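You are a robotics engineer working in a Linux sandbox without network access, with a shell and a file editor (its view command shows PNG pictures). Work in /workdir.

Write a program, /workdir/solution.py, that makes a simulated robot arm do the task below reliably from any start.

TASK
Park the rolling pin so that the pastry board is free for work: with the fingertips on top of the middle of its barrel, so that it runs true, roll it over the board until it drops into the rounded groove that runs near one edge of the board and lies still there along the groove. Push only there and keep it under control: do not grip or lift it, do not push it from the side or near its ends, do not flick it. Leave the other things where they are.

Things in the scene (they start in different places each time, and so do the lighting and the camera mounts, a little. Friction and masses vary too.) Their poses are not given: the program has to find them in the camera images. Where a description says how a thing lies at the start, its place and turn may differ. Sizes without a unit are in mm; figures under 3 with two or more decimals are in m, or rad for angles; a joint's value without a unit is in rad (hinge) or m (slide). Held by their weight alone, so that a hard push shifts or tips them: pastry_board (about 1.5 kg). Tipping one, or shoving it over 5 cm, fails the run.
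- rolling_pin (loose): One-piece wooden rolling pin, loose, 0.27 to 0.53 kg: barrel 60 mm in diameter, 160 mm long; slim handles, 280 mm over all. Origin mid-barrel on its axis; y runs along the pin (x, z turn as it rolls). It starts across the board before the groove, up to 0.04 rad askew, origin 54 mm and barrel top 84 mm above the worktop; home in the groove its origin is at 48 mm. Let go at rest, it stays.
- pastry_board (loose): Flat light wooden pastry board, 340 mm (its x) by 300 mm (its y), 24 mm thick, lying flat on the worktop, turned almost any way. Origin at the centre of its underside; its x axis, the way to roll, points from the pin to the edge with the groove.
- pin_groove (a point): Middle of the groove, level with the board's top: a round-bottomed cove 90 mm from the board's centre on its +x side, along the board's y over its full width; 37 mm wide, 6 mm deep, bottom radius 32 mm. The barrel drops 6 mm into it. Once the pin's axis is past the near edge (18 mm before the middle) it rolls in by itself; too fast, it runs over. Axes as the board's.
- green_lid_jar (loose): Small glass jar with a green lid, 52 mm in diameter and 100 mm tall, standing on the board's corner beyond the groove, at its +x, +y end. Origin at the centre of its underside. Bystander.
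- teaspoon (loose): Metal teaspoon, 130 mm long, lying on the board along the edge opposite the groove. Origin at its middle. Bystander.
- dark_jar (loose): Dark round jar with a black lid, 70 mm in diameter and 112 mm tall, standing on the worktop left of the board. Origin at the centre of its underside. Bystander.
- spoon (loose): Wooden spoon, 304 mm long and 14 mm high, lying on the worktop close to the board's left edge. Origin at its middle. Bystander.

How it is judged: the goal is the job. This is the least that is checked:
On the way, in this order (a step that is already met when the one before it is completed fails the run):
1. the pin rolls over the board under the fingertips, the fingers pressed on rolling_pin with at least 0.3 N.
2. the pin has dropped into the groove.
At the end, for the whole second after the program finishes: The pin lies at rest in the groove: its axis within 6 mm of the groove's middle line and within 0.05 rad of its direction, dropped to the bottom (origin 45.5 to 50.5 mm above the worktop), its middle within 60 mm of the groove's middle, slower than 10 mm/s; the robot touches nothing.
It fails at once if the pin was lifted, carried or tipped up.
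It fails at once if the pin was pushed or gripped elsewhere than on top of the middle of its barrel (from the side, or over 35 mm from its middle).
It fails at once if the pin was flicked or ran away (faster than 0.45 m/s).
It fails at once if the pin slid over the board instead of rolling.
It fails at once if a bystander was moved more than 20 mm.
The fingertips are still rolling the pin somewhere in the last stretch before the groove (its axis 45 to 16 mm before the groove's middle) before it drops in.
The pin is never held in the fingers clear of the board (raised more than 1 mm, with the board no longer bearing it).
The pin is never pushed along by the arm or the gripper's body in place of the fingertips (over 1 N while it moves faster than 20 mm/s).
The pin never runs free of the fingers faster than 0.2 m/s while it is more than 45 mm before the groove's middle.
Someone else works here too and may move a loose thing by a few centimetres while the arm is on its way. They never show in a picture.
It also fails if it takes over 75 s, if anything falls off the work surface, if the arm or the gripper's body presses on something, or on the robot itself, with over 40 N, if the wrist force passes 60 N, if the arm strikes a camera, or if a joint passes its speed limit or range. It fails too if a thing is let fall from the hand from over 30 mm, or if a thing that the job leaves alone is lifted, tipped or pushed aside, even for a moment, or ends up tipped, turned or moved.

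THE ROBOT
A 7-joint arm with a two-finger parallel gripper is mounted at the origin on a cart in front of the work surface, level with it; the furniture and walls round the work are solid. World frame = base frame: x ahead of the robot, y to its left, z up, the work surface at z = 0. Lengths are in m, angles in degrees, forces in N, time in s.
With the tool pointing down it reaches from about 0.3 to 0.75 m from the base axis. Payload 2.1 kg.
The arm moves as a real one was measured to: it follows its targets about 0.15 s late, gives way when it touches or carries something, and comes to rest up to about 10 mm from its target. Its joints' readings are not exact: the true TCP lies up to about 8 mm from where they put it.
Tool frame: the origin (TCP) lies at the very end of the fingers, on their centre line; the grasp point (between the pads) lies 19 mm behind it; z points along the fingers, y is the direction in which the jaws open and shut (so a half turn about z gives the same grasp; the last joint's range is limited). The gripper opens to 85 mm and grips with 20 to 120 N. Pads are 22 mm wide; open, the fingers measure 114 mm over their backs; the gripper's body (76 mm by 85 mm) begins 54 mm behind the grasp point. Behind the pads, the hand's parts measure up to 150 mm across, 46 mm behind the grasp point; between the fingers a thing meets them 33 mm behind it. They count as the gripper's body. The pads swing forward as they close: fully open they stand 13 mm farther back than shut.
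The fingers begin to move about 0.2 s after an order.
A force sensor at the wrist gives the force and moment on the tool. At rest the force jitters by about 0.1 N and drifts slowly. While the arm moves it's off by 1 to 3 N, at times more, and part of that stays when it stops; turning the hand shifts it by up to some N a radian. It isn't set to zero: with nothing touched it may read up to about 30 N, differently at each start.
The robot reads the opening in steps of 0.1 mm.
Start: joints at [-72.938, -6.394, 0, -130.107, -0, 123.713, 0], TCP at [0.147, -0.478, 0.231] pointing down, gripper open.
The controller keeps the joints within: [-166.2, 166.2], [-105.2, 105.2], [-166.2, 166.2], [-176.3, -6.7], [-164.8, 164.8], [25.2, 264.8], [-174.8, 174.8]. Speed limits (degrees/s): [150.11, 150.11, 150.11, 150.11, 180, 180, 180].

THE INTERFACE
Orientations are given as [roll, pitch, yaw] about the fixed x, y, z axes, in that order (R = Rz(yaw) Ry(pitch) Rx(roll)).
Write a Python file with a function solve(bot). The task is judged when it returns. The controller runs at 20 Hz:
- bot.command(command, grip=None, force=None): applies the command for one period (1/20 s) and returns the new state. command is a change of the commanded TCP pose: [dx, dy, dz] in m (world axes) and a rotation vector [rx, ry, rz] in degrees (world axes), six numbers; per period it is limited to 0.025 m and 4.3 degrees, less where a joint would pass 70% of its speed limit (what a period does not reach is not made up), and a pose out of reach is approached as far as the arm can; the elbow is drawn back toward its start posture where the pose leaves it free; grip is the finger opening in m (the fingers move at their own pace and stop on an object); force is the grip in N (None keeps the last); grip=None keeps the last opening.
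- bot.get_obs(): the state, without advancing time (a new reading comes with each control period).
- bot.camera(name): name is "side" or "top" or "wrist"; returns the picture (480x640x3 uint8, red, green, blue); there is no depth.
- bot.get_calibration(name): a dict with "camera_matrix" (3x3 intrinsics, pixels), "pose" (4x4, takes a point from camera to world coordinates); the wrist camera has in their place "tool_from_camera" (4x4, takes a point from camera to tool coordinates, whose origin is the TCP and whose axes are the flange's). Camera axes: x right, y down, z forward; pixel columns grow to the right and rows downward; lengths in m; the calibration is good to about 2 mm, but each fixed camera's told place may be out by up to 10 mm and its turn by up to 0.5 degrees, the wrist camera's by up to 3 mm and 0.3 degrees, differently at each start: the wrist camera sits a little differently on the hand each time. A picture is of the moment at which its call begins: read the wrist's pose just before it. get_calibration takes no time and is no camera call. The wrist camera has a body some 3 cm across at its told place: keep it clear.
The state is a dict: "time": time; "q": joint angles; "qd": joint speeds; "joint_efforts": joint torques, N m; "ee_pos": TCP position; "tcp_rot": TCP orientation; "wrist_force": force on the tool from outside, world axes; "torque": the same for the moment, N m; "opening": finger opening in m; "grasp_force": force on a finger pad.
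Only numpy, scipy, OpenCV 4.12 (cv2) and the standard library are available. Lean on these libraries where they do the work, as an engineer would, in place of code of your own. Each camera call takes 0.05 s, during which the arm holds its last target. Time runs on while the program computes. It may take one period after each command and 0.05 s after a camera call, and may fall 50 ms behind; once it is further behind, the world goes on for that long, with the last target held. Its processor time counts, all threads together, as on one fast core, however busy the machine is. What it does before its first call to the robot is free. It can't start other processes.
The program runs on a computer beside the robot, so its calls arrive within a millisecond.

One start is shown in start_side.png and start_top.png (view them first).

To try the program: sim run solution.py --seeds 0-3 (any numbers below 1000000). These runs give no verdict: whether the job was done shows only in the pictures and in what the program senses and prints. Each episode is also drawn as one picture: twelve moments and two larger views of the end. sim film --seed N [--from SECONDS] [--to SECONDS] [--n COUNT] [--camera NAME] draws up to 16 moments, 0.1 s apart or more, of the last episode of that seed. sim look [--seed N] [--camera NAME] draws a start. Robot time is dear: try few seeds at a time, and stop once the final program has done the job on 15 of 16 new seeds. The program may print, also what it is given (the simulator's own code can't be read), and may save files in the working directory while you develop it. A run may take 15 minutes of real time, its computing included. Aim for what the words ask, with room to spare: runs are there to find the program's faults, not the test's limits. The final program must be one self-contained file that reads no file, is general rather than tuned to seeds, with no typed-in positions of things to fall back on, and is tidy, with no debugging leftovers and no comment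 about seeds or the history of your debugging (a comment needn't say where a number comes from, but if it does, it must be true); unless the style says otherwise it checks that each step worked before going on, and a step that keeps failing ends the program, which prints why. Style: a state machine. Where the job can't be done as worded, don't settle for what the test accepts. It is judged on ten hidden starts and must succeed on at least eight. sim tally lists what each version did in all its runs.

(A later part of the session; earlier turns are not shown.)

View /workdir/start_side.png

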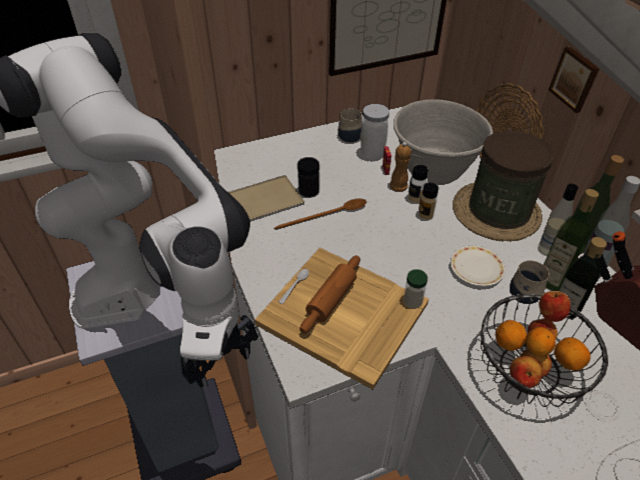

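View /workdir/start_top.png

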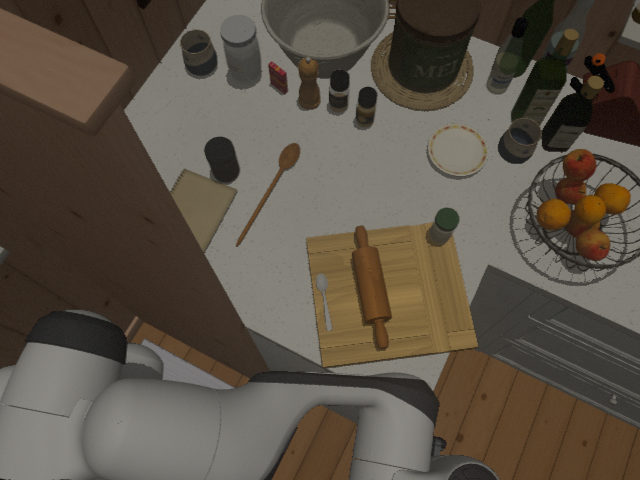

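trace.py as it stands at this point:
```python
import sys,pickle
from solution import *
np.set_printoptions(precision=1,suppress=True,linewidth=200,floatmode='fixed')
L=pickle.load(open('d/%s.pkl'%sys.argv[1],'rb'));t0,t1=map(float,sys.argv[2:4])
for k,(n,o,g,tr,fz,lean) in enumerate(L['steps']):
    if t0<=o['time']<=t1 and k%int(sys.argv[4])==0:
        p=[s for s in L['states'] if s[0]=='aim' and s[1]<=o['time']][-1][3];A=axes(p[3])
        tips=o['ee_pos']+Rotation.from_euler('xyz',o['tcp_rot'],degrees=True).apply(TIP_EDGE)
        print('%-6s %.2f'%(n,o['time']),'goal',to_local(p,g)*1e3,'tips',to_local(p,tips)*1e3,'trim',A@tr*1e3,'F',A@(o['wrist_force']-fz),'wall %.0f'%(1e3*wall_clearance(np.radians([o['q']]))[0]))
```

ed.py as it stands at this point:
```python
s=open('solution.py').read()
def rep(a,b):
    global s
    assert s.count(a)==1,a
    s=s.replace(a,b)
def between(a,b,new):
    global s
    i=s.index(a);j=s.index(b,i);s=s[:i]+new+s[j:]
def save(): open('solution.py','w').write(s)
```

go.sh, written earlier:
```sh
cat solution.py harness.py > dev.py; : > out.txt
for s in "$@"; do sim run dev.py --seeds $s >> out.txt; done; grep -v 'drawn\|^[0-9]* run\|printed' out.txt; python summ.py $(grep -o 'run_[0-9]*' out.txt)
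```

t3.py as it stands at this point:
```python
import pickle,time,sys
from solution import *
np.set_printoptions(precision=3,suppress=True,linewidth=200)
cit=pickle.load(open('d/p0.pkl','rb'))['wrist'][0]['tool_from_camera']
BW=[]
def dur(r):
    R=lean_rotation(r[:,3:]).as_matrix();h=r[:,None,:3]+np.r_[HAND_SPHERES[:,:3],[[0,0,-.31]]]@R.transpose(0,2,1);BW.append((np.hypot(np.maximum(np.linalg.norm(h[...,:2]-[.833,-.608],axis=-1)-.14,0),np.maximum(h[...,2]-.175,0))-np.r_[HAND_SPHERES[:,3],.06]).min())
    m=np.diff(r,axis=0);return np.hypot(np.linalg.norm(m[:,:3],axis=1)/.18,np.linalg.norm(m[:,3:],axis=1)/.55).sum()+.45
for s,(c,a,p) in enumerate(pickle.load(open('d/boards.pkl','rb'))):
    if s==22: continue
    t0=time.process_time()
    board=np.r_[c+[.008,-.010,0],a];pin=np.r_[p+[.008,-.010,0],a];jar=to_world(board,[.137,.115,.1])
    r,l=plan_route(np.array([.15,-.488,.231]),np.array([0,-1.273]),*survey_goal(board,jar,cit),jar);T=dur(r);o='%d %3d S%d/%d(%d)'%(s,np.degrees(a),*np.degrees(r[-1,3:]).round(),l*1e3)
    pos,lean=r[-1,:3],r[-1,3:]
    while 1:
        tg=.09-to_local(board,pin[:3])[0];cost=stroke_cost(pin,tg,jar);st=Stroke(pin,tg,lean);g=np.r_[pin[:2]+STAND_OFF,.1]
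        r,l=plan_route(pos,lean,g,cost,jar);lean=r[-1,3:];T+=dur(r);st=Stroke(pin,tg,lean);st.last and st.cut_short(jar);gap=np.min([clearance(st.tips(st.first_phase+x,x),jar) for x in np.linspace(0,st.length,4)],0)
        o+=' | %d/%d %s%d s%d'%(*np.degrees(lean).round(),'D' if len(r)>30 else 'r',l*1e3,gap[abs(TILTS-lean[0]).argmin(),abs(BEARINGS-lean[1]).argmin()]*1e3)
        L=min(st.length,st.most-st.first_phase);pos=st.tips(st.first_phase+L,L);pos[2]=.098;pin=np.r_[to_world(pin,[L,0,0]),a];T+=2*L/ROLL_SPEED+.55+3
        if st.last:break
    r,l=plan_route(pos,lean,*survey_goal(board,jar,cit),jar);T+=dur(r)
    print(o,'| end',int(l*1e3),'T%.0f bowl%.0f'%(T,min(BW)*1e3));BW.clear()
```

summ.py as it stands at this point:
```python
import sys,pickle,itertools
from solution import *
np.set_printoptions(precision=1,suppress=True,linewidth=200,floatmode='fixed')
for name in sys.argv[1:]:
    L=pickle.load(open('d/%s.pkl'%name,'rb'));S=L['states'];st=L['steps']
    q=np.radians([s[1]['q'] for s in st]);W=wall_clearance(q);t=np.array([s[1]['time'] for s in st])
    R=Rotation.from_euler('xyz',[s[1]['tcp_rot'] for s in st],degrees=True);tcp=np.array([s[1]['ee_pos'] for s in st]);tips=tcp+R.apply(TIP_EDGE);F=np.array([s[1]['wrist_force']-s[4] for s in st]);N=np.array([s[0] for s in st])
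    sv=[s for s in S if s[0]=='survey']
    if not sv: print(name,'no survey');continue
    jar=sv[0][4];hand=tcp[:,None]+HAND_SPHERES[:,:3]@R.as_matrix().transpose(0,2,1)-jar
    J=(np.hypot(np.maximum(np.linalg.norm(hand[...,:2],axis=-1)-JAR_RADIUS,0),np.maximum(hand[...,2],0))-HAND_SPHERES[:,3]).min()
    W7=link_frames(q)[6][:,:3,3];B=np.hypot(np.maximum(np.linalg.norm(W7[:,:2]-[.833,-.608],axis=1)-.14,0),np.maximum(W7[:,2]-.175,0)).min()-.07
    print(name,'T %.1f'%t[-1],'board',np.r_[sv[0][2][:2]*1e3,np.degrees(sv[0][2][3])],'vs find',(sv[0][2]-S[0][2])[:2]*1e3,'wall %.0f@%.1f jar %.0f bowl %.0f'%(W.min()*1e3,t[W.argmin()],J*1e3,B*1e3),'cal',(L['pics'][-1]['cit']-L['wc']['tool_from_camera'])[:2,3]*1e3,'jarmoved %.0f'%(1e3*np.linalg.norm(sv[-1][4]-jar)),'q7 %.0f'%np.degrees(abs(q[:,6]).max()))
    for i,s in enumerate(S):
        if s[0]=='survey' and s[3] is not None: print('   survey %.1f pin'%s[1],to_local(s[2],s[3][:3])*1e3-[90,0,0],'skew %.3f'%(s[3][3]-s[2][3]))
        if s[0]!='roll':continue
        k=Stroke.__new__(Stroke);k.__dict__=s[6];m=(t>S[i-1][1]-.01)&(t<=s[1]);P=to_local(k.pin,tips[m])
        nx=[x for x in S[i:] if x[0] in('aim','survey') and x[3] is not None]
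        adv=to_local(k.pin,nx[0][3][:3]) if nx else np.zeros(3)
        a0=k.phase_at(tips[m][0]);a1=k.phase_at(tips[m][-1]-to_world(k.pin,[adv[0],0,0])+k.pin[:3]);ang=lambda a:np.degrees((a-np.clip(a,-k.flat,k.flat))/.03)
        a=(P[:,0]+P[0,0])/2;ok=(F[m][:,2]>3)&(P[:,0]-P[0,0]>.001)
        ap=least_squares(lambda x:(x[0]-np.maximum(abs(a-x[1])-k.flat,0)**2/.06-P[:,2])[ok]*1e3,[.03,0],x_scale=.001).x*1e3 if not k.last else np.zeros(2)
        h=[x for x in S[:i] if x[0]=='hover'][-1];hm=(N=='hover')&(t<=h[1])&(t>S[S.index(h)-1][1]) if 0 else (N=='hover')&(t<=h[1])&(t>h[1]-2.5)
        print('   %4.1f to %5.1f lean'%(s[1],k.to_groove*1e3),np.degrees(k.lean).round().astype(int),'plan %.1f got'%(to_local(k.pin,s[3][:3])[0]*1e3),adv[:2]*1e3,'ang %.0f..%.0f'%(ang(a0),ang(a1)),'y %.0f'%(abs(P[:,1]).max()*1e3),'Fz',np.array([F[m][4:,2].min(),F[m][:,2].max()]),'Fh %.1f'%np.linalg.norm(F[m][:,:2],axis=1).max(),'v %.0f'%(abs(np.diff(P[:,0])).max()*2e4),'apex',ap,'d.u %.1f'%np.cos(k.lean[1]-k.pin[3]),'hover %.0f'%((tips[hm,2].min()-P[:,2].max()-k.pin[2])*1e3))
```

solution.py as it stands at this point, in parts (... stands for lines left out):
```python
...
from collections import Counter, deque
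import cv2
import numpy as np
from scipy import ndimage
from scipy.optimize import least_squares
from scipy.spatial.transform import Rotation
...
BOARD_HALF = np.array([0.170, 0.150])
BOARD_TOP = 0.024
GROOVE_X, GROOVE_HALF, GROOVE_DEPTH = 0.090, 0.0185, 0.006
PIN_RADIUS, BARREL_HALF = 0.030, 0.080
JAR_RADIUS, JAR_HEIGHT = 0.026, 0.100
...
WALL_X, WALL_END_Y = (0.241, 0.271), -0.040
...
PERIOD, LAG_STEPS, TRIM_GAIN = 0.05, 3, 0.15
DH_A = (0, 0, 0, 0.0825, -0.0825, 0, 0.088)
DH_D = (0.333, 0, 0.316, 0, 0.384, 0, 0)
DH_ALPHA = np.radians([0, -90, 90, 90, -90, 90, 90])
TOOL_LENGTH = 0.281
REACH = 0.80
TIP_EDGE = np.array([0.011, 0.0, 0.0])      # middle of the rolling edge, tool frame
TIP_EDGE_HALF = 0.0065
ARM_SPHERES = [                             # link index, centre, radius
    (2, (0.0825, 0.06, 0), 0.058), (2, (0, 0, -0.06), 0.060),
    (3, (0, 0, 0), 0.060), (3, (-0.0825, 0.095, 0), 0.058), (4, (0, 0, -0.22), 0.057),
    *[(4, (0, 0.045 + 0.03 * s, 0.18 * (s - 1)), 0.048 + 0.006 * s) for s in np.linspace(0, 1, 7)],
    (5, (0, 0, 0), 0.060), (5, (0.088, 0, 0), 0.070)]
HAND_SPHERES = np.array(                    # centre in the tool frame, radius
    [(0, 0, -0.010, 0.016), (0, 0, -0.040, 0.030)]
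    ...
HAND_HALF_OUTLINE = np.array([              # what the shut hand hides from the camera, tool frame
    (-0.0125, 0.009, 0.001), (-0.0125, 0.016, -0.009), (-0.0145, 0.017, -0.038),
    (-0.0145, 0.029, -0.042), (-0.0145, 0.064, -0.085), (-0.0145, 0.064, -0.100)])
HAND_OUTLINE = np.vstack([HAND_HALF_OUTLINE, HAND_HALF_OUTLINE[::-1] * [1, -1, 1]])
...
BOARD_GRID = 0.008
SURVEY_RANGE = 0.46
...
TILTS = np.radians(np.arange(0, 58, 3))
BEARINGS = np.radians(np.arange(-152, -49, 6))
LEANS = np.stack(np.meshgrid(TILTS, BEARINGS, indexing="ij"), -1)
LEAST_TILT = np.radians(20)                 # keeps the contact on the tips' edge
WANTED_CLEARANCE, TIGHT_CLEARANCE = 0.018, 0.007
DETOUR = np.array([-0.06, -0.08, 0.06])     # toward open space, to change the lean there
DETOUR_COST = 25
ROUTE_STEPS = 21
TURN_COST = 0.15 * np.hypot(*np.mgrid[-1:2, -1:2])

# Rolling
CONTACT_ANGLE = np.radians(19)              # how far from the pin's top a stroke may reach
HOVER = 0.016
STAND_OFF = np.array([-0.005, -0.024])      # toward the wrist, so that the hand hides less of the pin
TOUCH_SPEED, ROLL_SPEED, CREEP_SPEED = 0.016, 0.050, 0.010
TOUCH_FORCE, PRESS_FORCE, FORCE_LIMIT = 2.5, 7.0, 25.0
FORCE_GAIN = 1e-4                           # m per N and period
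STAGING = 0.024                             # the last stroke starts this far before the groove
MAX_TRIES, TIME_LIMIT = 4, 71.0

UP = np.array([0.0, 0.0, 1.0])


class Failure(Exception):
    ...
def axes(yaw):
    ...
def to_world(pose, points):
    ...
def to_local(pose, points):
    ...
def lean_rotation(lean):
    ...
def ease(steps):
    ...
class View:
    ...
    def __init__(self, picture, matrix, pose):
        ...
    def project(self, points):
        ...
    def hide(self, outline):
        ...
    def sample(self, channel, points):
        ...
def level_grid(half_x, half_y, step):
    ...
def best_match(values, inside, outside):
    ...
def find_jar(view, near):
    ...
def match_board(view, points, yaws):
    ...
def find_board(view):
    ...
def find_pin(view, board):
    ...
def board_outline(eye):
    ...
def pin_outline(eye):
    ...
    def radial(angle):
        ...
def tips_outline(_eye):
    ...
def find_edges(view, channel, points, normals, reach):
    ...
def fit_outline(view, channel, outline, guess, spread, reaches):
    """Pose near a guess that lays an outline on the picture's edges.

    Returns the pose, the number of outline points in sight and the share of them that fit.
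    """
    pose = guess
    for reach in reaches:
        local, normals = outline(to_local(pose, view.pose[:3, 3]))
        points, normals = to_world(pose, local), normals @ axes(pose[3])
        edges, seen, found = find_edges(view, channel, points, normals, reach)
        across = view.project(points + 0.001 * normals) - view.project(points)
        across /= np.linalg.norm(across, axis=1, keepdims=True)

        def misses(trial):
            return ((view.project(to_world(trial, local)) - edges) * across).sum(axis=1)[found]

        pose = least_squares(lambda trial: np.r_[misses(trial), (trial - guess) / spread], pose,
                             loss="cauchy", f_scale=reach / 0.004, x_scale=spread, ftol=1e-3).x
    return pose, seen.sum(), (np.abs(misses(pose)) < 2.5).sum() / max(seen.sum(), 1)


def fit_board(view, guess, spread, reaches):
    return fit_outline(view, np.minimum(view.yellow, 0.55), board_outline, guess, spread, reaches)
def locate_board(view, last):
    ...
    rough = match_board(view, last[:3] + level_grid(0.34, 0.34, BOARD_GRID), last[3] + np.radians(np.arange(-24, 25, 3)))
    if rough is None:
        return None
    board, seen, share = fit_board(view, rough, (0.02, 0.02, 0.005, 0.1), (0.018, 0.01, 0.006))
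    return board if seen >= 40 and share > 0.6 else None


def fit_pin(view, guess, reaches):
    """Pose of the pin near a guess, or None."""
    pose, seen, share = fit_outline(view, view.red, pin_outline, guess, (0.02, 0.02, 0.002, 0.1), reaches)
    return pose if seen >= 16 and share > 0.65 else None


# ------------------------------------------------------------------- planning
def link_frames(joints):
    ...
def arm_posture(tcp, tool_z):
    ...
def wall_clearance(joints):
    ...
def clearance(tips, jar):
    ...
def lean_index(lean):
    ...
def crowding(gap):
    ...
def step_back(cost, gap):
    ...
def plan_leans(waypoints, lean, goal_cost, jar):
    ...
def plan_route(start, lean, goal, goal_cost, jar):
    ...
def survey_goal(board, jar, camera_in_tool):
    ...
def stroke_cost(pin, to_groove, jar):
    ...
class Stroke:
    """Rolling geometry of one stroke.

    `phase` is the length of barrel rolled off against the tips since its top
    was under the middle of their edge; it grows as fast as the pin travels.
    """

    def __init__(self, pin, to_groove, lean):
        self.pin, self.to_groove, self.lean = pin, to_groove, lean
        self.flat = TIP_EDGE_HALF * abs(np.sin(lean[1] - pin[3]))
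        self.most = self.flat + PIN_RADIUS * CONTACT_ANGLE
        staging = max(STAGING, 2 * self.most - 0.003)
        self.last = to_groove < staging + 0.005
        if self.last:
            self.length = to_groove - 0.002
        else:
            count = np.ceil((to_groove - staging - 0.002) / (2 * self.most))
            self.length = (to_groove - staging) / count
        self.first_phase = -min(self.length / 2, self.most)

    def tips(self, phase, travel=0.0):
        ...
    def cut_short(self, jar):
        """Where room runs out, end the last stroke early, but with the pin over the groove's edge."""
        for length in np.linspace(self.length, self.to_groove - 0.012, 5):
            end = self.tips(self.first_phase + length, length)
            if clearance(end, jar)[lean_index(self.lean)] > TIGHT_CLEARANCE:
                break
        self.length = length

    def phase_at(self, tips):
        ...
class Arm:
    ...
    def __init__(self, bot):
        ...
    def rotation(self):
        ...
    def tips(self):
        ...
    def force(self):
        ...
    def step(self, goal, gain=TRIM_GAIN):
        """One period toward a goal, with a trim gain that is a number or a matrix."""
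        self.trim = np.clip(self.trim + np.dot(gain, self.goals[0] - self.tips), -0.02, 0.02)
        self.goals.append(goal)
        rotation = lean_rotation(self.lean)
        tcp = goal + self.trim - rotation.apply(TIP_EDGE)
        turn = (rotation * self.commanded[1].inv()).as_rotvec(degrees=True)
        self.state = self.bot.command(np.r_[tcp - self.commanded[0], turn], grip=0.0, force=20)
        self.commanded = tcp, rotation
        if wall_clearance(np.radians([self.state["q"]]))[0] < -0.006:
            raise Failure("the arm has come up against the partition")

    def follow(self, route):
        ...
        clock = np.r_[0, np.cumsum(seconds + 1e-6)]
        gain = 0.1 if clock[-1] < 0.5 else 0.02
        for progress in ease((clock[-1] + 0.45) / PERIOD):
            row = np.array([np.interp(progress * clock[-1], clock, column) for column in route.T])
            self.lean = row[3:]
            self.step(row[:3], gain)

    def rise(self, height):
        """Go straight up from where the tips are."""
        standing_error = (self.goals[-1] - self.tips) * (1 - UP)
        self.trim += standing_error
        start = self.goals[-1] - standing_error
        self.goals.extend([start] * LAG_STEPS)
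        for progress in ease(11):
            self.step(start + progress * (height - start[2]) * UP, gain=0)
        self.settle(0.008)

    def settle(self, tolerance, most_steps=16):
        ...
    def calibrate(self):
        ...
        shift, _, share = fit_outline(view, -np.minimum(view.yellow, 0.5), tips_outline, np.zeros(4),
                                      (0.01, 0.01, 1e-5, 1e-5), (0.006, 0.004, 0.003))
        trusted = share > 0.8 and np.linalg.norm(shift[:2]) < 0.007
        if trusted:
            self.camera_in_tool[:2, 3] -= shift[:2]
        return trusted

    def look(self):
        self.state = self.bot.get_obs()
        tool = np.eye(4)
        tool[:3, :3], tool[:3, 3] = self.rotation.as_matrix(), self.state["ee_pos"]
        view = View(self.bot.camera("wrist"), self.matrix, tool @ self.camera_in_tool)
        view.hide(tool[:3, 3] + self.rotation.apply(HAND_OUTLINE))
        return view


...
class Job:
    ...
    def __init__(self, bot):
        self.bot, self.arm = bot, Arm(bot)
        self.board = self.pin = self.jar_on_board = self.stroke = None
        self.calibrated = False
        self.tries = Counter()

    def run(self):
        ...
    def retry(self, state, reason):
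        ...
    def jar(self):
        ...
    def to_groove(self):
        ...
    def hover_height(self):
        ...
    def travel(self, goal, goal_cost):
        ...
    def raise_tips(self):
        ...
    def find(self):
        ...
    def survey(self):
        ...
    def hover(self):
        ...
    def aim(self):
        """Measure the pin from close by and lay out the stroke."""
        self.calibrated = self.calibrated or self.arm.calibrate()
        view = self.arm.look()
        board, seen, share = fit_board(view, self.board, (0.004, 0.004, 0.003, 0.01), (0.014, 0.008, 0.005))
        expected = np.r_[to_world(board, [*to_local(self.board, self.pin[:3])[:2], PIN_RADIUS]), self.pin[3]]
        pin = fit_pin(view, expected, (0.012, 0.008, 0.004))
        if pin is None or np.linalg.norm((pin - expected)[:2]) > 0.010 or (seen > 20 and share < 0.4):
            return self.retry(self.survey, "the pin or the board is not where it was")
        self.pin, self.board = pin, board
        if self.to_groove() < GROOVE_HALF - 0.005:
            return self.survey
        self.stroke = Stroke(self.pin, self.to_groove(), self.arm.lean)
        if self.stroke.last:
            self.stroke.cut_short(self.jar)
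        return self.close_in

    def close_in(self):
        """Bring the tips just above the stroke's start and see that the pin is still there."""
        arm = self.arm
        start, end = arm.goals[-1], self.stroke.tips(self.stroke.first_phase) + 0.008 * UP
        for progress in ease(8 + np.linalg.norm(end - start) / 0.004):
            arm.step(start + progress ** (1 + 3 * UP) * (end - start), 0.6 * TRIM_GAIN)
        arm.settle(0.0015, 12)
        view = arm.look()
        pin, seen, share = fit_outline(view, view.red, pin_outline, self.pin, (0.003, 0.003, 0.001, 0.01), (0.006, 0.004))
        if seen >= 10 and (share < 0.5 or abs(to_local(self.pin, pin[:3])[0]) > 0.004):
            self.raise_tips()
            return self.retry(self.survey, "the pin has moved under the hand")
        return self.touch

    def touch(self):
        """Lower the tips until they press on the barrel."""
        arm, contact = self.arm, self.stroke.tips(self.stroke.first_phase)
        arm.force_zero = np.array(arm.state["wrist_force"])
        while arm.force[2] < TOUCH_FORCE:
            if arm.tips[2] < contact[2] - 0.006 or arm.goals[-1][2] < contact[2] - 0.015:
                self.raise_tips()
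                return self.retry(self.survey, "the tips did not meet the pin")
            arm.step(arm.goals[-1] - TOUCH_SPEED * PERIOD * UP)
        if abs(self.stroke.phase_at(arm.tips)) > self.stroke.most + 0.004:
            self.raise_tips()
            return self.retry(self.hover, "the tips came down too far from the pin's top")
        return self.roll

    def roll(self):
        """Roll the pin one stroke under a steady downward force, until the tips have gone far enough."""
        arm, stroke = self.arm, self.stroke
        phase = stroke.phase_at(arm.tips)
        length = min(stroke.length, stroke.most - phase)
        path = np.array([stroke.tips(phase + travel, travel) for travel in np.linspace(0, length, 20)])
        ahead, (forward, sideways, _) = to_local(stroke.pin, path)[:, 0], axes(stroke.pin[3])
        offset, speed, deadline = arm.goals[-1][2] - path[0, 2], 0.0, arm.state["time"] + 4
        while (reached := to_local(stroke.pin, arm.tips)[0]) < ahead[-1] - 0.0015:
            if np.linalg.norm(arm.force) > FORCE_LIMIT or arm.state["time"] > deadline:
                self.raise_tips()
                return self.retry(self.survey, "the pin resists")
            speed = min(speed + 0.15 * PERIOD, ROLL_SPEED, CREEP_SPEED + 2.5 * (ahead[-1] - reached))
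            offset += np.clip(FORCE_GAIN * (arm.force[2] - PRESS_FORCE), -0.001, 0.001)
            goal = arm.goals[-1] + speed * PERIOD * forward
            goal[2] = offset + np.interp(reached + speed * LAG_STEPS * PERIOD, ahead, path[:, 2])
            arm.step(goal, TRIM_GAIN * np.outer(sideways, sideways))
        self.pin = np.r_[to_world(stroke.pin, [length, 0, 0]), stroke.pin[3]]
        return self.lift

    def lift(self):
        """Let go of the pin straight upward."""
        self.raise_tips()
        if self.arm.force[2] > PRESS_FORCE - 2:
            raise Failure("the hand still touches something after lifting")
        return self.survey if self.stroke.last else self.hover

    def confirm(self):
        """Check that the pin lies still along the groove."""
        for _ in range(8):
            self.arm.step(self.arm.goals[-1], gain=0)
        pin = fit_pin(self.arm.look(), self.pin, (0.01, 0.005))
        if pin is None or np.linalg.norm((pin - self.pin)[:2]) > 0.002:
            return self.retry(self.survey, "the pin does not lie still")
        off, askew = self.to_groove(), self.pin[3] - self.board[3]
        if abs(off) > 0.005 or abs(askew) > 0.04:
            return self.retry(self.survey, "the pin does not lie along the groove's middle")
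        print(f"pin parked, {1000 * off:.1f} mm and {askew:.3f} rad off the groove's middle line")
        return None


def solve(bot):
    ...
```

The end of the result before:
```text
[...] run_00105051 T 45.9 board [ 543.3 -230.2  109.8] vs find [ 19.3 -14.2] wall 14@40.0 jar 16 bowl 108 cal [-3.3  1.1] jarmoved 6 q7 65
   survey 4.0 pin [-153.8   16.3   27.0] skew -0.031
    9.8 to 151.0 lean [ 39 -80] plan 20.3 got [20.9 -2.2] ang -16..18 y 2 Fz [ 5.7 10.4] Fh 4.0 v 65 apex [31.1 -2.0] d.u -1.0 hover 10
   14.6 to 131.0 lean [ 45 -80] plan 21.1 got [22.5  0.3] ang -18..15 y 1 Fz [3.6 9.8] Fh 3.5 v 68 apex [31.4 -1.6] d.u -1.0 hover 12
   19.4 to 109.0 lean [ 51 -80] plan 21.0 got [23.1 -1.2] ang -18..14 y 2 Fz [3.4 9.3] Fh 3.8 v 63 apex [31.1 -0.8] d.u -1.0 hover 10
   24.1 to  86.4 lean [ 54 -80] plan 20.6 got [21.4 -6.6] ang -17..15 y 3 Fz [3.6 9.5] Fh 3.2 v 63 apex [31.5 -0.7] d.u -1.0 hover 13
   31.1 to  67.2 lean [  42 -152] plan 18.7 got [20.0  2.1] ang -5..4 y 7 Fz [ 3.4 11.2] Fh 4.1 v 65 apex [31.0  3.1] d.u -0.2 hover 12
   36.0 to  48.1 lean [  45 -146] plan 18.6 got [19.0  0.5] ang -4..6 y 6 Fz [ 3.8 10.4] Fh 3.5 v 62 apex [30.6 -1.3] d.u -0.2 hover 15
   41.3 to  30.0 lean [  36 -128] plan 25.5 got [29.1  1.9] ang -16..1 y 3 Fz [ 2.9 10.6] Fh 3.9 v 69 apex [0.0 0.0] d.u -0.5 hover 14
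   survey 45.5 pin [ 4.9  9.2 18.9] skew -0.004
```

```bash
cd /workdir; python trace.py run_00129610 18.2 21.8 1;  python trace.py run_00129610 34.3 37.2 2; sim film --seed 22 --from 18.6 --to 21.6 --n 12 --camera wrist
```

```text
close_in 18.24 goal [-8.8  0.0 37.4] tips [-8.7  2.4 34.0] trim [-1.7  4.5  1.4] F [-0.1  0.3 -0.4] wall 44
close_in 18.29 goal [-8.8  0.0 37.4] tips [-9.2  2.3 33.5] trim [-1.7  4.1  1.9] F [ 0.0 -0.2 -0.3] wall 44
close_in 18.34 goal [-8.8  0.0 37.4] tips [-9.3  2.2 33.7] trim [-1.6  3.8  2.5] F [ 0.1  0.6 -0.2] wall 44
close_in 18.39 goal [-8.8  0.0 37.4] tips [-9.4  2.1 34.4] trim [-1.6  3.5  3.1] F [ 0.3  0.6 -0.3] wall 43
close_in 18.44 goal [-8.8  0.0 37.4] tips [-9.3  2.1 35.3] trim [-1.5  3.2  3.5] F [0.5 0.3 0.2] wall 43
close_in 18.49 goal [-8.8  0.0 37.4] tips [-9.1  2.1 36.4] trim [-1.4  2.8  3.8] F [0.3 0.4 0.1] wall 43
close_in 18.54 goal [-8.8  0.0 37.4] tips [-9.0  2.1 37.3] trim [-1.3  2.5  4.0] F [0.6 0.4 0.2] wall 43
close_in 18.59 goal [-8.8  0.0 37.4] tips [-8.9  1.9 38.0] trim [-1.3  2.2  4.0] F [0.3 0.4 0.3] wall 42
close_in 18.64 goal [-8.8  0.0 37.4] tips [-8.9  1.8 38.5] trim [-1.3  1.9  3.9] F [0.4 0.2 0.0] wall 42
close_in 18.69 goal [-8.8  0.0 37.4] tips [-9.0  1.4 38.6] trim [-1.2  1.6  3.7] F [0.2 0.2 0.3] wall 42
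close_in 18.74 goal [-8.8  0.0 37.4] tips [-9.1  1.1 38.6] trim [-1.2  1.4  3.5] F [0.3 0.3 0.2] wall 42
touch  18.84 goal [-8.8  0.0 36.6] tips [-9.2  0.3 38.2] trim [-1.2  1.3  3.3] F [ 0.1 -0.1 -0.3] wall 43
touch  18.89 goal [-8.8  0.0 35.8] tips [-9.4  0.0 37.9] trim [-1.1  1.2  3.2] F [-0.1 -0.3 -0.3] wall 43
touch  18.94 goal [-8.8  0.0 35.0] tips [-9.5 -0.3 37.6] trim [-1.0  1.2  3.1] F [-0.1 -0.3 -0.1] wall 43
touch  18.99 goal [-8.8  0.0 34.2] tips [-9.6 -0.4 37.3] trim [-0.9  1.3  3.0] F [-0.1 -0.2  0.1] wall 43
touch  19.04 goal [-8.8  0.0 33.4] tips [-9.7 -0.5 36.8] trim [-0.8  1.3  2.8] F [-0.1 -0.6 -0.1] wall 43
touch  19.09 goal [-8.8  0.0 32.6] tips [-9.9 -0.5 36.2] trim [-0.6  1.4  2.5] F [ 0.2 -0.2  0.0] wall 43
touch  19.14 goal [-8.8  0.0 31.8] tips [-10.0  -0.7  35.5] trim [-0.4  1.5  2.2] F [ 0.0 -0.1  0.3] wall 43
touch  19.19 goal [-8.8  0.0 31.0] tips [-10.2  -0.8  34.9] trim [-0.2  1.6  1.9] F [-0.2 -0.2  0.1] wall 43
touch  19.24 goal [-8.8  0.0 30.2] tips [-10.3  -0.9  34.2] trim [-0.0  1.7  1.5] F [-0.0 -0.2 -0.1] wall 43
touch  19.29 goal [-8.8  0.0 29.4] tips [-10.4  -1.0  33.5] trim [0.2 1.8 1.2] F [-0.2 -0.1  0.2] wall 43
touch  19.34 goal [-8.8  0.0 28.6] tips [-10.4  -1.2  32.8] trim [0.4 2.0 0.8] F [-0.1 -0.2 -0.3] wall 43
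touch  19.39 goal [-8.8  0.0 27.8] tips [-10.5  -1.4  32.1] trim [0.7 2.2 0.4] F [-0.2 -0.1 -0.3] wall 43
touch  19.44 goal [-8.8  0.0 27.0] tips [-10.5  -1.4  31.5] trim [ 1.0  2.4 -0.0] F [-0.2 -0.1 -0.1] wall 43
touch  19.49 goal [-8.8  0.0 26.2] tips [-10.6  -1.6  30.8] trim [ 1.2  2.6 -0.5] F [-0.1 -0.1  0.1] wall 43
touch  19.54 goal [-8.8  0.0 25.4] tips [-10.7  -1.6  30.3] trim [ 1.5  2.8 -0.9] F [-0.6  0.0  2.2] wall 43
touch  19.59 goal [-8.8  0.0 24.6] tips [-10.8  -1.6  30.3] trim [ 1.8  3.1 -1.4] F [-0.7  0.3  2.7] wall 43
roll   19.64 goal [-8.4  0.0 24.3] tips [-10.8  -1.7  30.2] trim [ 1.8  3.3 -1.4] F [-0.5  0.2  3.1] wall 43
roll   19.69 goal [-7.6  0.0 24.0] tips [-10.9  -1.6  30.0] trim [ 1.8  3.5 -1.4] F [-0.8 -0.0  4.3] wall 43
roll   19.74 goal [-6.5  0.0 23.9] tips [-11.0  -1.6  29.9] trim [ 1.8  3.8 -1.4] F [-0.9 -0.5  4.9] wall 43
roll   19.79 goal [-5.0  0.0 23.8] tips [-11.0  -1.5  30.0] trim [ 1.8  4.0 -1.4] F [-1.0 -0.5  4.9] wall 43
roll   19.84 goal [-3.1  0.0 23.7] tips [-10.9  -1.6  30.0] trim [ 1.8  4.3 -1.4] F [-1.0 -0.5  5.0] wall 43
roll   19.89 goal [-0.9  0.0 23.6] tips [-10.9  -1.5  29.9] trim [ 1.8  4.5 -1.4] F [-1.4 -0.9  5.0] wall 43
roll   19.94 goal [ 1.6  0.0 23.4] tips [-10.2  -1.4  30.1] trim [ 1.8  4.7 -1.4] F [-1.6 -1.4  5.3] wall 43
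roll   19.99 goal [ 4.1 -0.0 23.3] tips [-8.7 -1.4 30.2] trim [ 1.8  4.9 -1.4] F [-1.7 -2.3  6.3] wall 44
roll   20.04 goal [ 6.6 -0.0 23.3] tips [-6.3 -1.3 30.5] trim [ 1.8  5.1 -1.4] F [-1.7 -2.7  6.9] wall 44
roll   20.09 goal [ 9.1 -0.0 23.4] tips [-3.2 -1.2 30.9] trim [ 1.8  5.3 -1.4] F [-1.2 -3.4  7.2] wall 45
roll   20.14 goal [11.6 -0.0 23.5] tips [ 0.3 -1.1 31.3] trim [ 1.8  5.5 -1.4] F [-1.0 -3.5  8.1] wall 45
roll   20.19 goal [14.1 -0.0 23.7] tips [ 3.9 -0.8 31.6] trim [ 1.8  5.7 -1.4] F [-0.8 -3.4  7.9] wall 46
roll   20.24 goal [16.6 -0.0 23.8] tips [ 7.3 -0.4 31.9] trim [ 1.8  5.8 -1.4] F [-0.5 -3.6  8.6] wall 47
roll   20.29 goal [19.1 -0.0 23.9] tips [10.2  0.1 32.0] trim [ 1.8  5.8 -1.4] F [-0.6 -3.7  8.7] wall 48
roll   20.34 goal [21.4 -0.0 24.1] tips [12.8  0.6 32.2] trim [ 1.8  5.8 -1.4] F [-0.3 -2.9  8.8] wall 49
roll   20.39 goal [23.3 -0.0 24.2] tips [15.3  1.1 32.2] trim [ 1.8  5.7 -1.4] F [-0.2 -3.5  8.5] wall 50
roll   20.44 goal [24.9 -0.0 24.3] tips [17.7  1.5 32.2] trim [ 1.8  5.6 -1.4] F [-0.8 -3.6  8.4] wall 51
roll   20.49 goal [26.3 -0.0 24.4] tips [20.0  1.8 32.3] trim [ 1.8  5.4 -1.4] F [-0.3 -3.0  8.3] wall 52
roll   20.54 goal [27.3 -0.0 24.5] tips [22.2  2.0 32.2] trim [ 1.8  5.1 -1.4] F [-0.0 -3.2  8.5] wall 53
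roll   20.59 goal [28.1 -0.0 24.5] tips [24.1  2.2 32.2] trim [ 1.8  4.8 -1.4] F [ 0.2 -3.1  8.2] wall 54
lift   20.64 goal [24.1  2.2 25.0] tips [25.7  2.3 32.1] trim [ 5.8  2.6 -1.4] F [ 0.6 -3.0  8.5] wall 55
lift   20.69 goal [24.1  2.2 26.4] tips [27.1  2.3 32.1] trim [ 5.8  2.6 -1.4] F [ 0.3 -3.0  8.2] wall 55
lift   20.74 goal [24.1  2.2 28.5] tips [28.0  2.4 32.1] trim [ 5.8  2.6 -1.4] F [ 0.1 -3.5  7.5] wall 56
lift   20.79 goal [24.1  2.2 31.3] tips [28.6  2.4 32.1] trim [ 5.8  2.6 -1.4] F [ 0.4 -2.7  5.8] wall 56
lift   20.84 goal [24.1  2.2 34.5] tips [29.0  2.6 32.2] trim [ 5.8  2.6 -1.4] F [ 0.3 -2.0  3.7] wall 57
lift   20.89 goal [24.1  2.2 37.8] tips [29.4  2.7 32.5] trim [ 5.8  2.6 -1.4] F [-0.2 -2.0  1.5] wall 57
lift   20.94 goal [24.1  2.2 41.0] tips [29.8  2.9 32.8] trim [ 5.8  2.6 -1.4] F [-0.5 -0.5 -0.2] wall 57
lift   20.99 goal [24.1  2.2 43.7] tips [30.2  3.3 33.5] trim [ 5.8  2.6 -1.4] F [-0.2 -0.3 -0.7] wall 57
lift   21.04 goal [24.1  2.2 45.9] tips [30.7  3.9 34.7] trim [ 5.8  2.6 -1.4] F [ 0.0 -0.3 -1.0] wall 57
lift   21.09 goal [24.1  2.2 47.3] tips [31.2  4.6 36.6] trim [ 5.8  2.6 -1.4] F [-0.0  0.0 -1.3] wall 56
lift   21.14 goal [24.1  2.2 47.7] tips [31.7  5.2 38.6] trim [ 5.8  2.6 -1.4] F [-0.4  0.3 -0.3] wall 56
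lift   21.19 goal [24.1  2.2 47.7] tips [32.2  5.7 40.5] trim [ 4.6  2.1 -0.4] F [ 0.4  0.2 -0.2] wall 56
lift   21.24 goal [24.1  2.2 47.7] tips [32.6  6.0 42.0] trim [3.4 1.6 0.7] F [-0.1 -0.0 -0.0] wall 56
lift   21.29 goal [24.1  2.2 47.7] tips [32.7  6.0 42.7] trim [2.1 1.0 1.5] F [-0.0  0.1 -0.1] wall 56
lift   21.34 goal [24.1  2.2 47.7] tips [32.4  5.9 43.0] trim [0.8 0.5 2.3] F [ 0.1 -0.2 -0.2] wall 56
lift   21.39 goal [24.1  2.2 47.7] tips [32.0  5.8 43.2] trim [-0.4 -0.1  3.0] F [ 0.0 -0.1 -0.3] wall 56
lift   21.44 goal [24.1  2.2 47.7] tips [31.6  5.7 43.4] trim [-1.6 -0.6  3.7] F [-0.1 -0.2 -0.4] wall 56
lift   21.49 goal [24.1  2.2 47.7] tips [31.2  5.6 43.8] trim [-2.8 -1.2  4.3] F [ 0.2 -0.2 -0.4] wall 56
lift   21.54 goal [24.1  2.2 47.7] tips [30.7  5.5 44.4] trim [-3.8 -1.7  4.9] F [ 0.2 -0.3 -0.4] wall 56
lift   21.59 goal [24.1  2.2 47.7] tips [30.0  5.2 45.1] trim [-4.8 -2.2  5.4] F [ 0.2 -0.1 -0.3] wall 55
hover  21.71 goal [24.1  2.2 47.7] tips [27.5  4.5 46.9] trim [-5.4 -2.5  5.7] F [-0.2 -0.1 -0.0] wall 54
hover  21.76 goal [24.1  2.1 47.7] tips [26.4  4.2 47.6] trim [-5.8 -2.7  5.8] F [ 0.3  0.1 -0.1] wall 54
close_in 34.30 goal [-9.6 -0.0 37.5] tips [-7.8  2.3 36.9] trim [-0.5  1.7  4.4] F [-0.3  0.5  0.1] wall 46
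touch  34.45 goal [-9.6 -0.0 36.7] tips [-8.4  0.8 37.8] trim [-1.0  1.1  4.5] F [-0.2  0.1  0.3] wall 46
touch  34.55 goal [-9.6 -0.0 35.1] tips [-9.1 -0.0 37.7] trim [-1.3  0.9  4.4] F [-0.3  0.2  0.3] wall 45
touch  34.65 goal [-9.6 -0.0 33.5] tips [-10.2  -0.6  36.7] trim [-1.4  1.0  4.1] F [-0.2  0.1  0.3] wall 46
touch  34.75 goal [-9.6 -0.0 31.9] tips [-11.1  -0.9  35.2] trim [-1.2  1.2  3.6] F [-0.1  0.1  0.2] wall 46
touch  34.85 goal [-9.6 -0.0 30.3] tips [-11.7  -1.2  33.7] trim [-0.7  1.5  3.1] F [0.0 0.0 0.3] wall 46
touch  34.95 goal [-9.6 -0.0 28.7] tips [-11.9  -1.4  32.5] trim [-0.0  1.9  2.5] F [-0.2  0.1  0.1] wall 46
touch  35.05 goal [-9.6 -0.0 27.1] tips [-12.0  -1.6  31.5] trim [0.7 2.3 1.8] F [0.0 0.1 0.3] wall 46
touch  35.15 goal [-9.6 -0.0 25.5] tips [-12.1  -1.7  30.5] trim [1.4 2.8 0.9] F [-0.1 -0.0  1.3] wall 46
touch  35.25 goal [-9.6 -0.0 23.9] tips [-12.3  -1.7  30.3] trim [ 2.2  3.3 -0.2] F [-0.4 -0.0  2.5] wall 46
roll   35.35 goal [-8.5 -0.0 23.4] tips [-12.4  -1.6  30.0] trim [ 2.2  3.8 -0.2] F [-0.9 -0.5  4.7] wall 46
roll   35.45 goal [-5.9 -0.0 23.2] tips [-12.4  -1.6  29.9] trim [ 2.2  4.3 -0.2] F [-0.9 -0.9  5.3] wall 46
roll   35.55 goal [-1.8 -0.0 23.1] tips [-12.2  -1.6  30.0] trim [ 2.2  4.8 -0.2] F [-1.4 -1.1  5.1] wall 46
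roll   35.65 goal [ 3.2 -0.0 22.8] tips [-10.0  -1.4  30.3] trim [ 2.2  5.2 -0.2] F [-1.5 -1.7  6.1] wall 46
roll   35.75 goal [ 8.2 -0.0 22.7] tips [-4.6 -1.4 30.8] trim [ 2.2  5.6 -0.2] F [-1.0 -1.7  6.5] wall 47
roll   35.85 goal [13.2 -0.0 21.9] tips [ 2.5 -0.7 31.0] trim [ 2.2  6.0 -0.2] F [ 0.4 -2.4  5.0] wall 49
roll   35.95 goal [18.2 -0.0 20.5] tips [ 9.7  0.6 30.0] trim [ 2.2  6.2 -0.2] F [ 1.0 -1.9  4.9] wall 51
roll   36.05 goal [22.9 -0.0 18.8] tips [16.1  2.4 27.5] trim [ 2.2  5.8 -0.2] F [ 0.9 -0.1  1.9] wall 54
roll   36.15 goal [26.1 -0.0 18.4] tips [20.0  3.3 26.3] trim [ 2.2  5.0 -0.2] F [-1.7 -1.6  5.9] wall 56
roll   36.25 goal [28.6 -0.0 18.0] tips [21.3  3.7 26.3] trim [ 2.2  4.0 -0.2] F [-2.9 -1.5  7.4] wall 58
roll   36.35 goal [30.7 -0.0 17.9] tips [22.8  4.2 26.4] trim [ 2.2  2.8 -0.2] F [-3.2 -1.4  8.0] wall 59
roll   36.45 goal [32.5 -0.0 17.7] tips [24.7  4.3 26.7] trim [ 2.2  1.5 -0.2] F [-3.3 -0.4  7.9] wall 60
lift   36.55 goal [25.6  4.2 18.3] tips [26.4  4.1 27.1] trim [ 9.7 -3.3 -0.2] F [-3.4  0.6  6.9] wall 61
lift   36.65 goal [25.6  4.2 22.8] tips [28.5  3.9 26.2] trim [ 9.7 -3.3 -0.2] F [-1.8 -0.5  7.0] wall 62
lift   36.75 goal [25.6  4.2 30.4] tips [30.2  4.0 27.0] trim [ 9.7 -3.3 -0.2] F [-1.5  0.2  1.9] wall 63
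lift   36.85 goal [25.6  4.2 38.6] tips [32.5  3.4 28.3] trim [ 9.7 -3.3 -0.2] F [-0.8 -0.2 -0.3] wall 63
lift   36.95 goal [25.6  4.2 44.8] tips [35.5  4.0 32.3] trim [ 9.7 -3.3 -0.2] F [-0.2  0.3 -0.1] wall 63
lift   37.05 goal [25.6  4.2 47.2] tips [37.8  4.7 38.0] trim [ 9.7 -3.3 -0.2] F [0.2 0.2 0.8] wall 63
lift   37.15 goal [25.6  4.2 47.2] tips [38.9  5.1 42.4] trim [ 5.9 -3.5  1.8] F [0.6 0.2 0.6] wall 63
picture: /workdir/pics/part_3_22.png
```

```bash
cd /workdir; python - <<'E'
from ed import *
between("    def roll(self):","    def lift(self):",'''    def roll(self):
        """Roll the pin one stroke: steady force downward, none along its axis, so that it cannot skid."""
        arm, stroke = self.arm, self.stroke
        phase = stroke.phase_at(arm.tips)
        length = min(stroke.length, stroke.most - phase)
        path = np.array([stroke.tips(phase + travel, travel) for travel in np.linspace(0, length, 20)])
        ahead, (forward, sideways, _) = to_local(stroke.pin, path)[:, 0], axes(stroke.pin[3])
        base, speed, deadline = arm.goals[-1] - path[0, 2] * UP, 0.0, arm.state["time"] + 4
        while (soon := to_local(stroke.pin, arm.tips)[0] + speed * BRAKING_TIME) < ahead[-1] - 0.001:
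            if np.linalg.norm(arm.force) > FORCE_LIMIT or arm.state["time"] > deadline:
                self.raise_tips()
                return self.retry(self.survey, "the pin resists")
            speed = min(speed + ROLL_ACCELERATION * PERIOD, ROLL_SPEED, CREEP_SPEED + 3 * (ahead[-1] - soon))
            side_force = (arm.force @ sideways) * sideways
            give = SIDE_GAIN * side_force + PRESS_GAIN * (arm.force[2] - PRESS_FORCE) * UP
            base = base + speed * PERIOD * forward + give
            arm.step(base + SIDE_COMPLIANCE * side_force + np.interp(soon, ahead, path[:, 2]) * UP, gain=0)
        self.pin = np.r_[to_world(stroke.pin, [length, 0, 0]), stroke.pin[3]]
        return self.lift

''')
rep("FORCE_GAIN = 1e-4                           # m per N and period\nSTAGING = 0.024 ","PRESS_GAIN, SIDE_GAIN = 1.0e-4, 1.8e-4       # m per N and period\nSIDE_COMPLIANCE = 5e-4                      # m per N\nSTAGING = 0.025 ")
rep("1.8e-4       #","1.8e-4      #")
rep("TOUCH_SPEED, ROLL_SPEED, CREEP_SPEED = 0.016, 0.050, 0.010","TOUCH_SPEED, ROLL_SPEED, CREEP_SPEED = 0.016, 0.040, 0.010\nROLL_ACCELERATION, BRAKING_TIME = 0.10, 0.15")
rep("2.5, 7.0, 25.0","2.5, 9.0, 25.0")
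rep("HOVER = 0.016","HOVER, LAST_LOOK = 0.018, 0.010              # heights above the pin")
rep("0.010              # heights","0.010             # heights")
rep("+ 0.008 * UP","+ LAST_LOOK * UP")
rep("with a trim gain that is a number or a matrix.\"\"\"\n        self.trim = np.clip(self.trim + np.dot(gain, self.goals[0] - self.tips), -0.02, 0.02)","\"\"\"\n        self.trim = np.clip(self.trim + gain * (self.goals[0] - self.tips), -0.02, 0.02)")
rep('toward a goal, """','toward a goal for the tips\' edge."""')
between("    def rise(self","        self.goals.extend",'''    def rise(self, height):
        """Go straight up from where the tips are, relaxing most of the arm's level pull."""
        start = np.r_[self.tips[:2], self.goals[-1][2]]
        self.trim[:2] = 0.4 * (self.goals[-1] + self.trim - start)[:2]
''')
rep("    def look(self):",'''    def correct_depth(self, height_error):
        """Move the camera's place along its line to the tips, so that things come out that much higher.

        Returns the shift in world axes.
        """
        line = self.camera_in_tool[:3, 3] - TIP_EDGE
        shift = line * height_error / self.rotation.apply(line)[2]
        self.camera_in_tool[:3, 3] += shift
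        return self.rotation.apply(shift)

    def look(self):''')
rep('''        if abs(self.stroke.phase_at(arm.tips)) > self.stroke.most + 0.004:
            self.raise_tips()
            return self.retry(self.hover, "the tips came down too far from the pin's top")
''','''        height_error = (arm.tips - stroke.tips(stroke.phase_at(arm.tips)))[2]
        if abs(height_error) > 0.006 or abs(stroke.phase_at(arm.tips)) > stroke.most + 0.005:
            self.raise_tips()
            return self.retry(self.survey, "the tips met something other than the pin's top")
        shift = np.r_[arm.correct_depth(height_error), 0]
        self.board, stroke.pin, self.touched = self.board + shift, stroke.pin + shift, True
''')
rep("arm, contact = self.arm, self.stroke.tips(self.stroke.first_phase)","arm, stroke = self.arm, self.stroke\n        contact = stroke.tips(stroke.first_phase)")
rep('"""Lower the tips until they press on the barrel."""','"""Lower the tips until they press on the barrel; the height they find corrects the camera."""')
rep("self.calibrated = False","self.calibrated = self.touched = False")
rep("def __init__(self, pin, to_groove, lean):","def __init__(self, pin, to_groove, lean, contact_angle):")
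rep("PIN_RADIUS * CONTACT_ANGLE","PIN_RADIUS * contact_angle")
rep("Stroke(self.pin, self.to_groove(), self.arm.lean)","Stroke(self.pin, self.to_groove(), self.arm.lean, CONTACT_ANGLE if self.touched else FIRST_ANGLE)")
rep("CONTACT_ANGLE = np.radians(19)              # how far from the pin's top a stroke may reach\n","CONTACT_ANGLE = np.radians(19)              # how far from the pin's top a stroke may reach\nFIRST_ANGLE = np.radians(14)                # the same before a touch has corrected the camera\n")
rep("self.length = to_groove - 0.002","self.length = to_groove - 0.004")
rep("np.linspace(self.length, self.to_groove - 0.012, 5)","np.linspace(self.length, self.to_groove - 0.011, 5)")
# robust data term, plain priors; pin height tied to the board in the survey
rep('''        pose = least_squares(lambda trial: np.r_[misses(trial), (trial - guess) / spread], pose,
                             loss="cauchy", f_scale=reach / 0.004, x_scale=spread, ftol=1e-3).x''','''        def residuals(trial):               # stray edges count for little
            scale = reach / 0.003
            return np.r_[scale * np.arctan(misses(trial) / scale), (trial - guess) / spread]

        pose = least_squares(residuals, pose, x_scale=spread, ftol=1e-4).x''')
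rep('''def fit_pin(view, guess, reaches):
    """Pose of the pin near a guess, or None."""''','''def fit_pin(view, guess, reaches, height_spread=1e-4):
    """Pose of the pin near a guess, or None."""''')
rep("(0.02, 0.02, 0.002, 0.1)","(0.02, 0.02, height_spread, 0.1)")
rep("(0.012, 0.008, 0.004))","(0.012, 0.008, 0.004), height_spread=0.002)")
rep('''        for _ in range(8):
            self.arm.step(self.arm.goals[-1], gain=0)
        pin = fit_pin(self.arm.look(), self.pin, (0.01, 0.005))
        if pin is None or np.linalg.norm((pin - self.pin)[:2]) > 0.002:
            return self.retry(self.survey, "the pin does not lie still")
''','''        sunk, poses = np.r_[self.pin[:2], self.board[2] + PIN_RADIUS - GROOVE_DEPTH, self.pin[3]], []
        for _ in range(3):
            for _ in range(3):
                self.arm.step(self.arm.goals[-1], gain=0)
            poses.append(fit_pin(self.arm.look(), sunk, (0.01, 0.005)))
        if any(pose is None for pose in poses) or np.ptp(poses, axis=0)[:2].max() > 0.0015:
            return self.retry(self.survey, "the pin does not lie still")
        self.pin = poses[-1]
''')
save()
t=open('t3.py').read().replace("Stroke(pin,tg,lean)","Stroke(pin,tg,lean,CONTACT_ANGLE)");open('t3.py','w').write(t)
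t=open('summ.py').read().replace("""'Fh %.1f'%np.linalg.norm(F[m][:,:2],axis=1).max()""","""'Fy %.1f Fx %.1f'%(abs(F[m]@axes(k.pin[3])[1]).max(),abs(F[m]@axes(k.pin[3])[0]).max())""")
t=t.replace("hm=(N=='hover')&(t<=h[1])&(t>S[S.index(h)-1][1]) if 0 else (N=='hover')&(t<=h[1])&(t>h[1]-2.5)","hm=((N=='hover')|(N=='close_in'))&(t<=s[1])&(t>h[1]-2);Q=to_local(k.pin,tips[hm])").replace("((tips[hm,2].min()-P[:,2].max()-k.pin[2])*1e3)","((np.hypot(np.maximum(abs(Q[:,0])-k.flat,0),Q[:,2]).min()-.03)*1e3)").replace("[:2,3]*1e3,'jarm","[:3,3]*1e3,'jarm")
t=t.replace("a1=k.phase_at(tips[m][-1]-","e=np.flatnonzero(m)[-1]\n        while F[e+1,2]>1 and N[e+1]=='lift':e+=1\n        a1=k.phase_at(tips[e]-")
open('summ.py','w').write(t)
E
sh go.sh 22 3
```

```text
seed 22: ran (41.69 s, 1.64 s of it while the program computed)
  peaks (forces smoothed over 0.04 s; joint_speed as a share of its limit): {'wrist_N': 10.52, 'joint_speed': 0.26}
    pin parked, 0.1 mm and 0.004 rad off the groove's middle line
    log run_00129610
seed 3: ran (54.86 s, 1.21 s of it while the program computed)
  peaks (forces smoothed over 0.04 s; joint_speed as a share of its limit): {'wrist_N': 10.06, 'joint_speed': 0.36}
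    pin parked, 1.6 mm and -0.000 rad off the groove's middle line
    log run_00132192
run_00129610 T 40.3 board [ 510.2 -279.9  295.8] vs find [10.2 -7.9] wall 33@38.8 jar 25 bowl 133 cal [-2.6  0.8 -1.0] jarmoved 3 q7 48
   survey 4.0 pin [-125.4   20.1   30.0] skew 0.026
   10.1 to 126.5 lean [ 45 -80] plan 16.9 got [17.1  0.1] ang -14..9 y 1 Fz [4.0 9.4] Fy 2.4 Fx 1.9 v 55 apex [30.7  2.7] d.u 1.0 hover 9
   15.3 to 109.1 lean [ 45 -80] plan 21.0 got [21.7  0.3] ang -19..13 y 1 Fz [4.5 9.2] Fy 1.8 Fx 1.8 v 53 apex [30.9  2.7] d.u 1.0 hover 10
   21.0 to  87.2 lean [ 42 -86] plan 20.7 got [21.8  0.7] ang -18..11 y 2 Fz [5.1 9.8] Fy 1.9 Fx 1.9 v 58 apex [30.9  3.7] d.u 0.9 hover 6
   26.2 to  65.7 lean [ 36 -86] plan 20.4 got [21.0  0.3] ang -19..9 y 1 Fz [5.5 9.8] Fy 2.1 Fx 2.6 v 59 apex [31.3  3.9] d.u 0.9 hover 5
   31.8 to  44.8 lean [ 33 -92] plan 19.8 got [20.1  0.5] ang -16..9 y 2 Fz [5.1 9.7] Fy 1.9 Fx 2.1 v 59 apex [31.2  4.0] d.u 0.9 hover 4
   36.8 to  24.5 lean [ 30 -92] plan 20.5 got [26.1 -4.9] ang -17..4 y 2 Fz [5.4 9.4] Fy 1.9 Fx 3.1 v 64 apex [0.0 0.0] d.u 0.9 hover 3
   survey 39.7 pin [ 0.0 22.1 30.0] skew 0.004
run_00132192 T 53.5 board [ 523.2 -251.6  274.3] vs find [-0.8 -3.6] wall 19@16.8 jar 30 bowl 145 cal [-1.1  0.2  1.0] jarmoved 2 q7 71
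   survey 3.6 pin [-162.9   -1.8   30.0] skew -0.029
   10.9 to 160.7 lean [  39 -146] plan 22.6 got [23.0  2.1] ang -15..7 y 4 Fz [4.9 8.9] Fy 2.4 Fx 1.2 v 51 apex [30.4  2.4] d.u 0.5 hover 11
   16.4 to 136.7 lean [  39 -152] plan 27.0 got [29.4 -3.7] ang -15..12 y 1 Fz [4.0 8.9] Fy 2.2 Fx 1.2 v 51 apex [30.4  1.9] d.u 0.4 hover 9
   23.2 to 111.7 lean [ 51 -92] plan 17.3 got [16.9  0.8] ang -17..10 y 1 Fz [3.5 9.5] Fy 1.7 Fx 1.2 v 54 apex [29.9  0.6] d.u 1.0 hover 10
   28.8 to  95.9 lean [ 45 -80] plan 17.7 got [17.9  0.4] ang -17..11 y 1 Fz [6.1 9.6] Fy 1.8 Fx 1.4 v 48 apex [30.1  1.4] d.u 1.0 hover 8
   34.3 to  78.3 lean [ 42 -80] plan 17.8 got [18.0  0.2] ang -18..11 y 2 Fz [6.6 9.3] Fy 1.6 Fx 1.6 v 51 apex [30.0  1.6] d.u 1.0 hover 5
   39.5 to  60.4 lean [ 39 -80] plan 17.7 got [17.5  0.4] ang -17..13 y 2 Fz [5.1 9.6] Fy 2.4 Fx 1.8 v 51 apex [30.2  1.7] d.u 1.0 hover 3
   44.8 to  43.0 lean [ 36 -80] plan 18.0 got [18.2  0.3] ang -17..12 y 2 Fz [5.3 9.3] Fy 2.1 Fx 1.1 v 52 apex [30.5  2.3] d.u 1.0 hover 3
   50.0 to  25.1 lean [ 33 -80] plan 21.1 got [25.4  0.6] ang -21..4 y 2 Fz [ 5.7 11.3] Fy 1.8 Fx 3.2 v 57 apex [0.0 0.0] d.u 1.0 hover 4
   survey 52.9 pin [-1.0 -1.5 30.0] skew -0.001
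```

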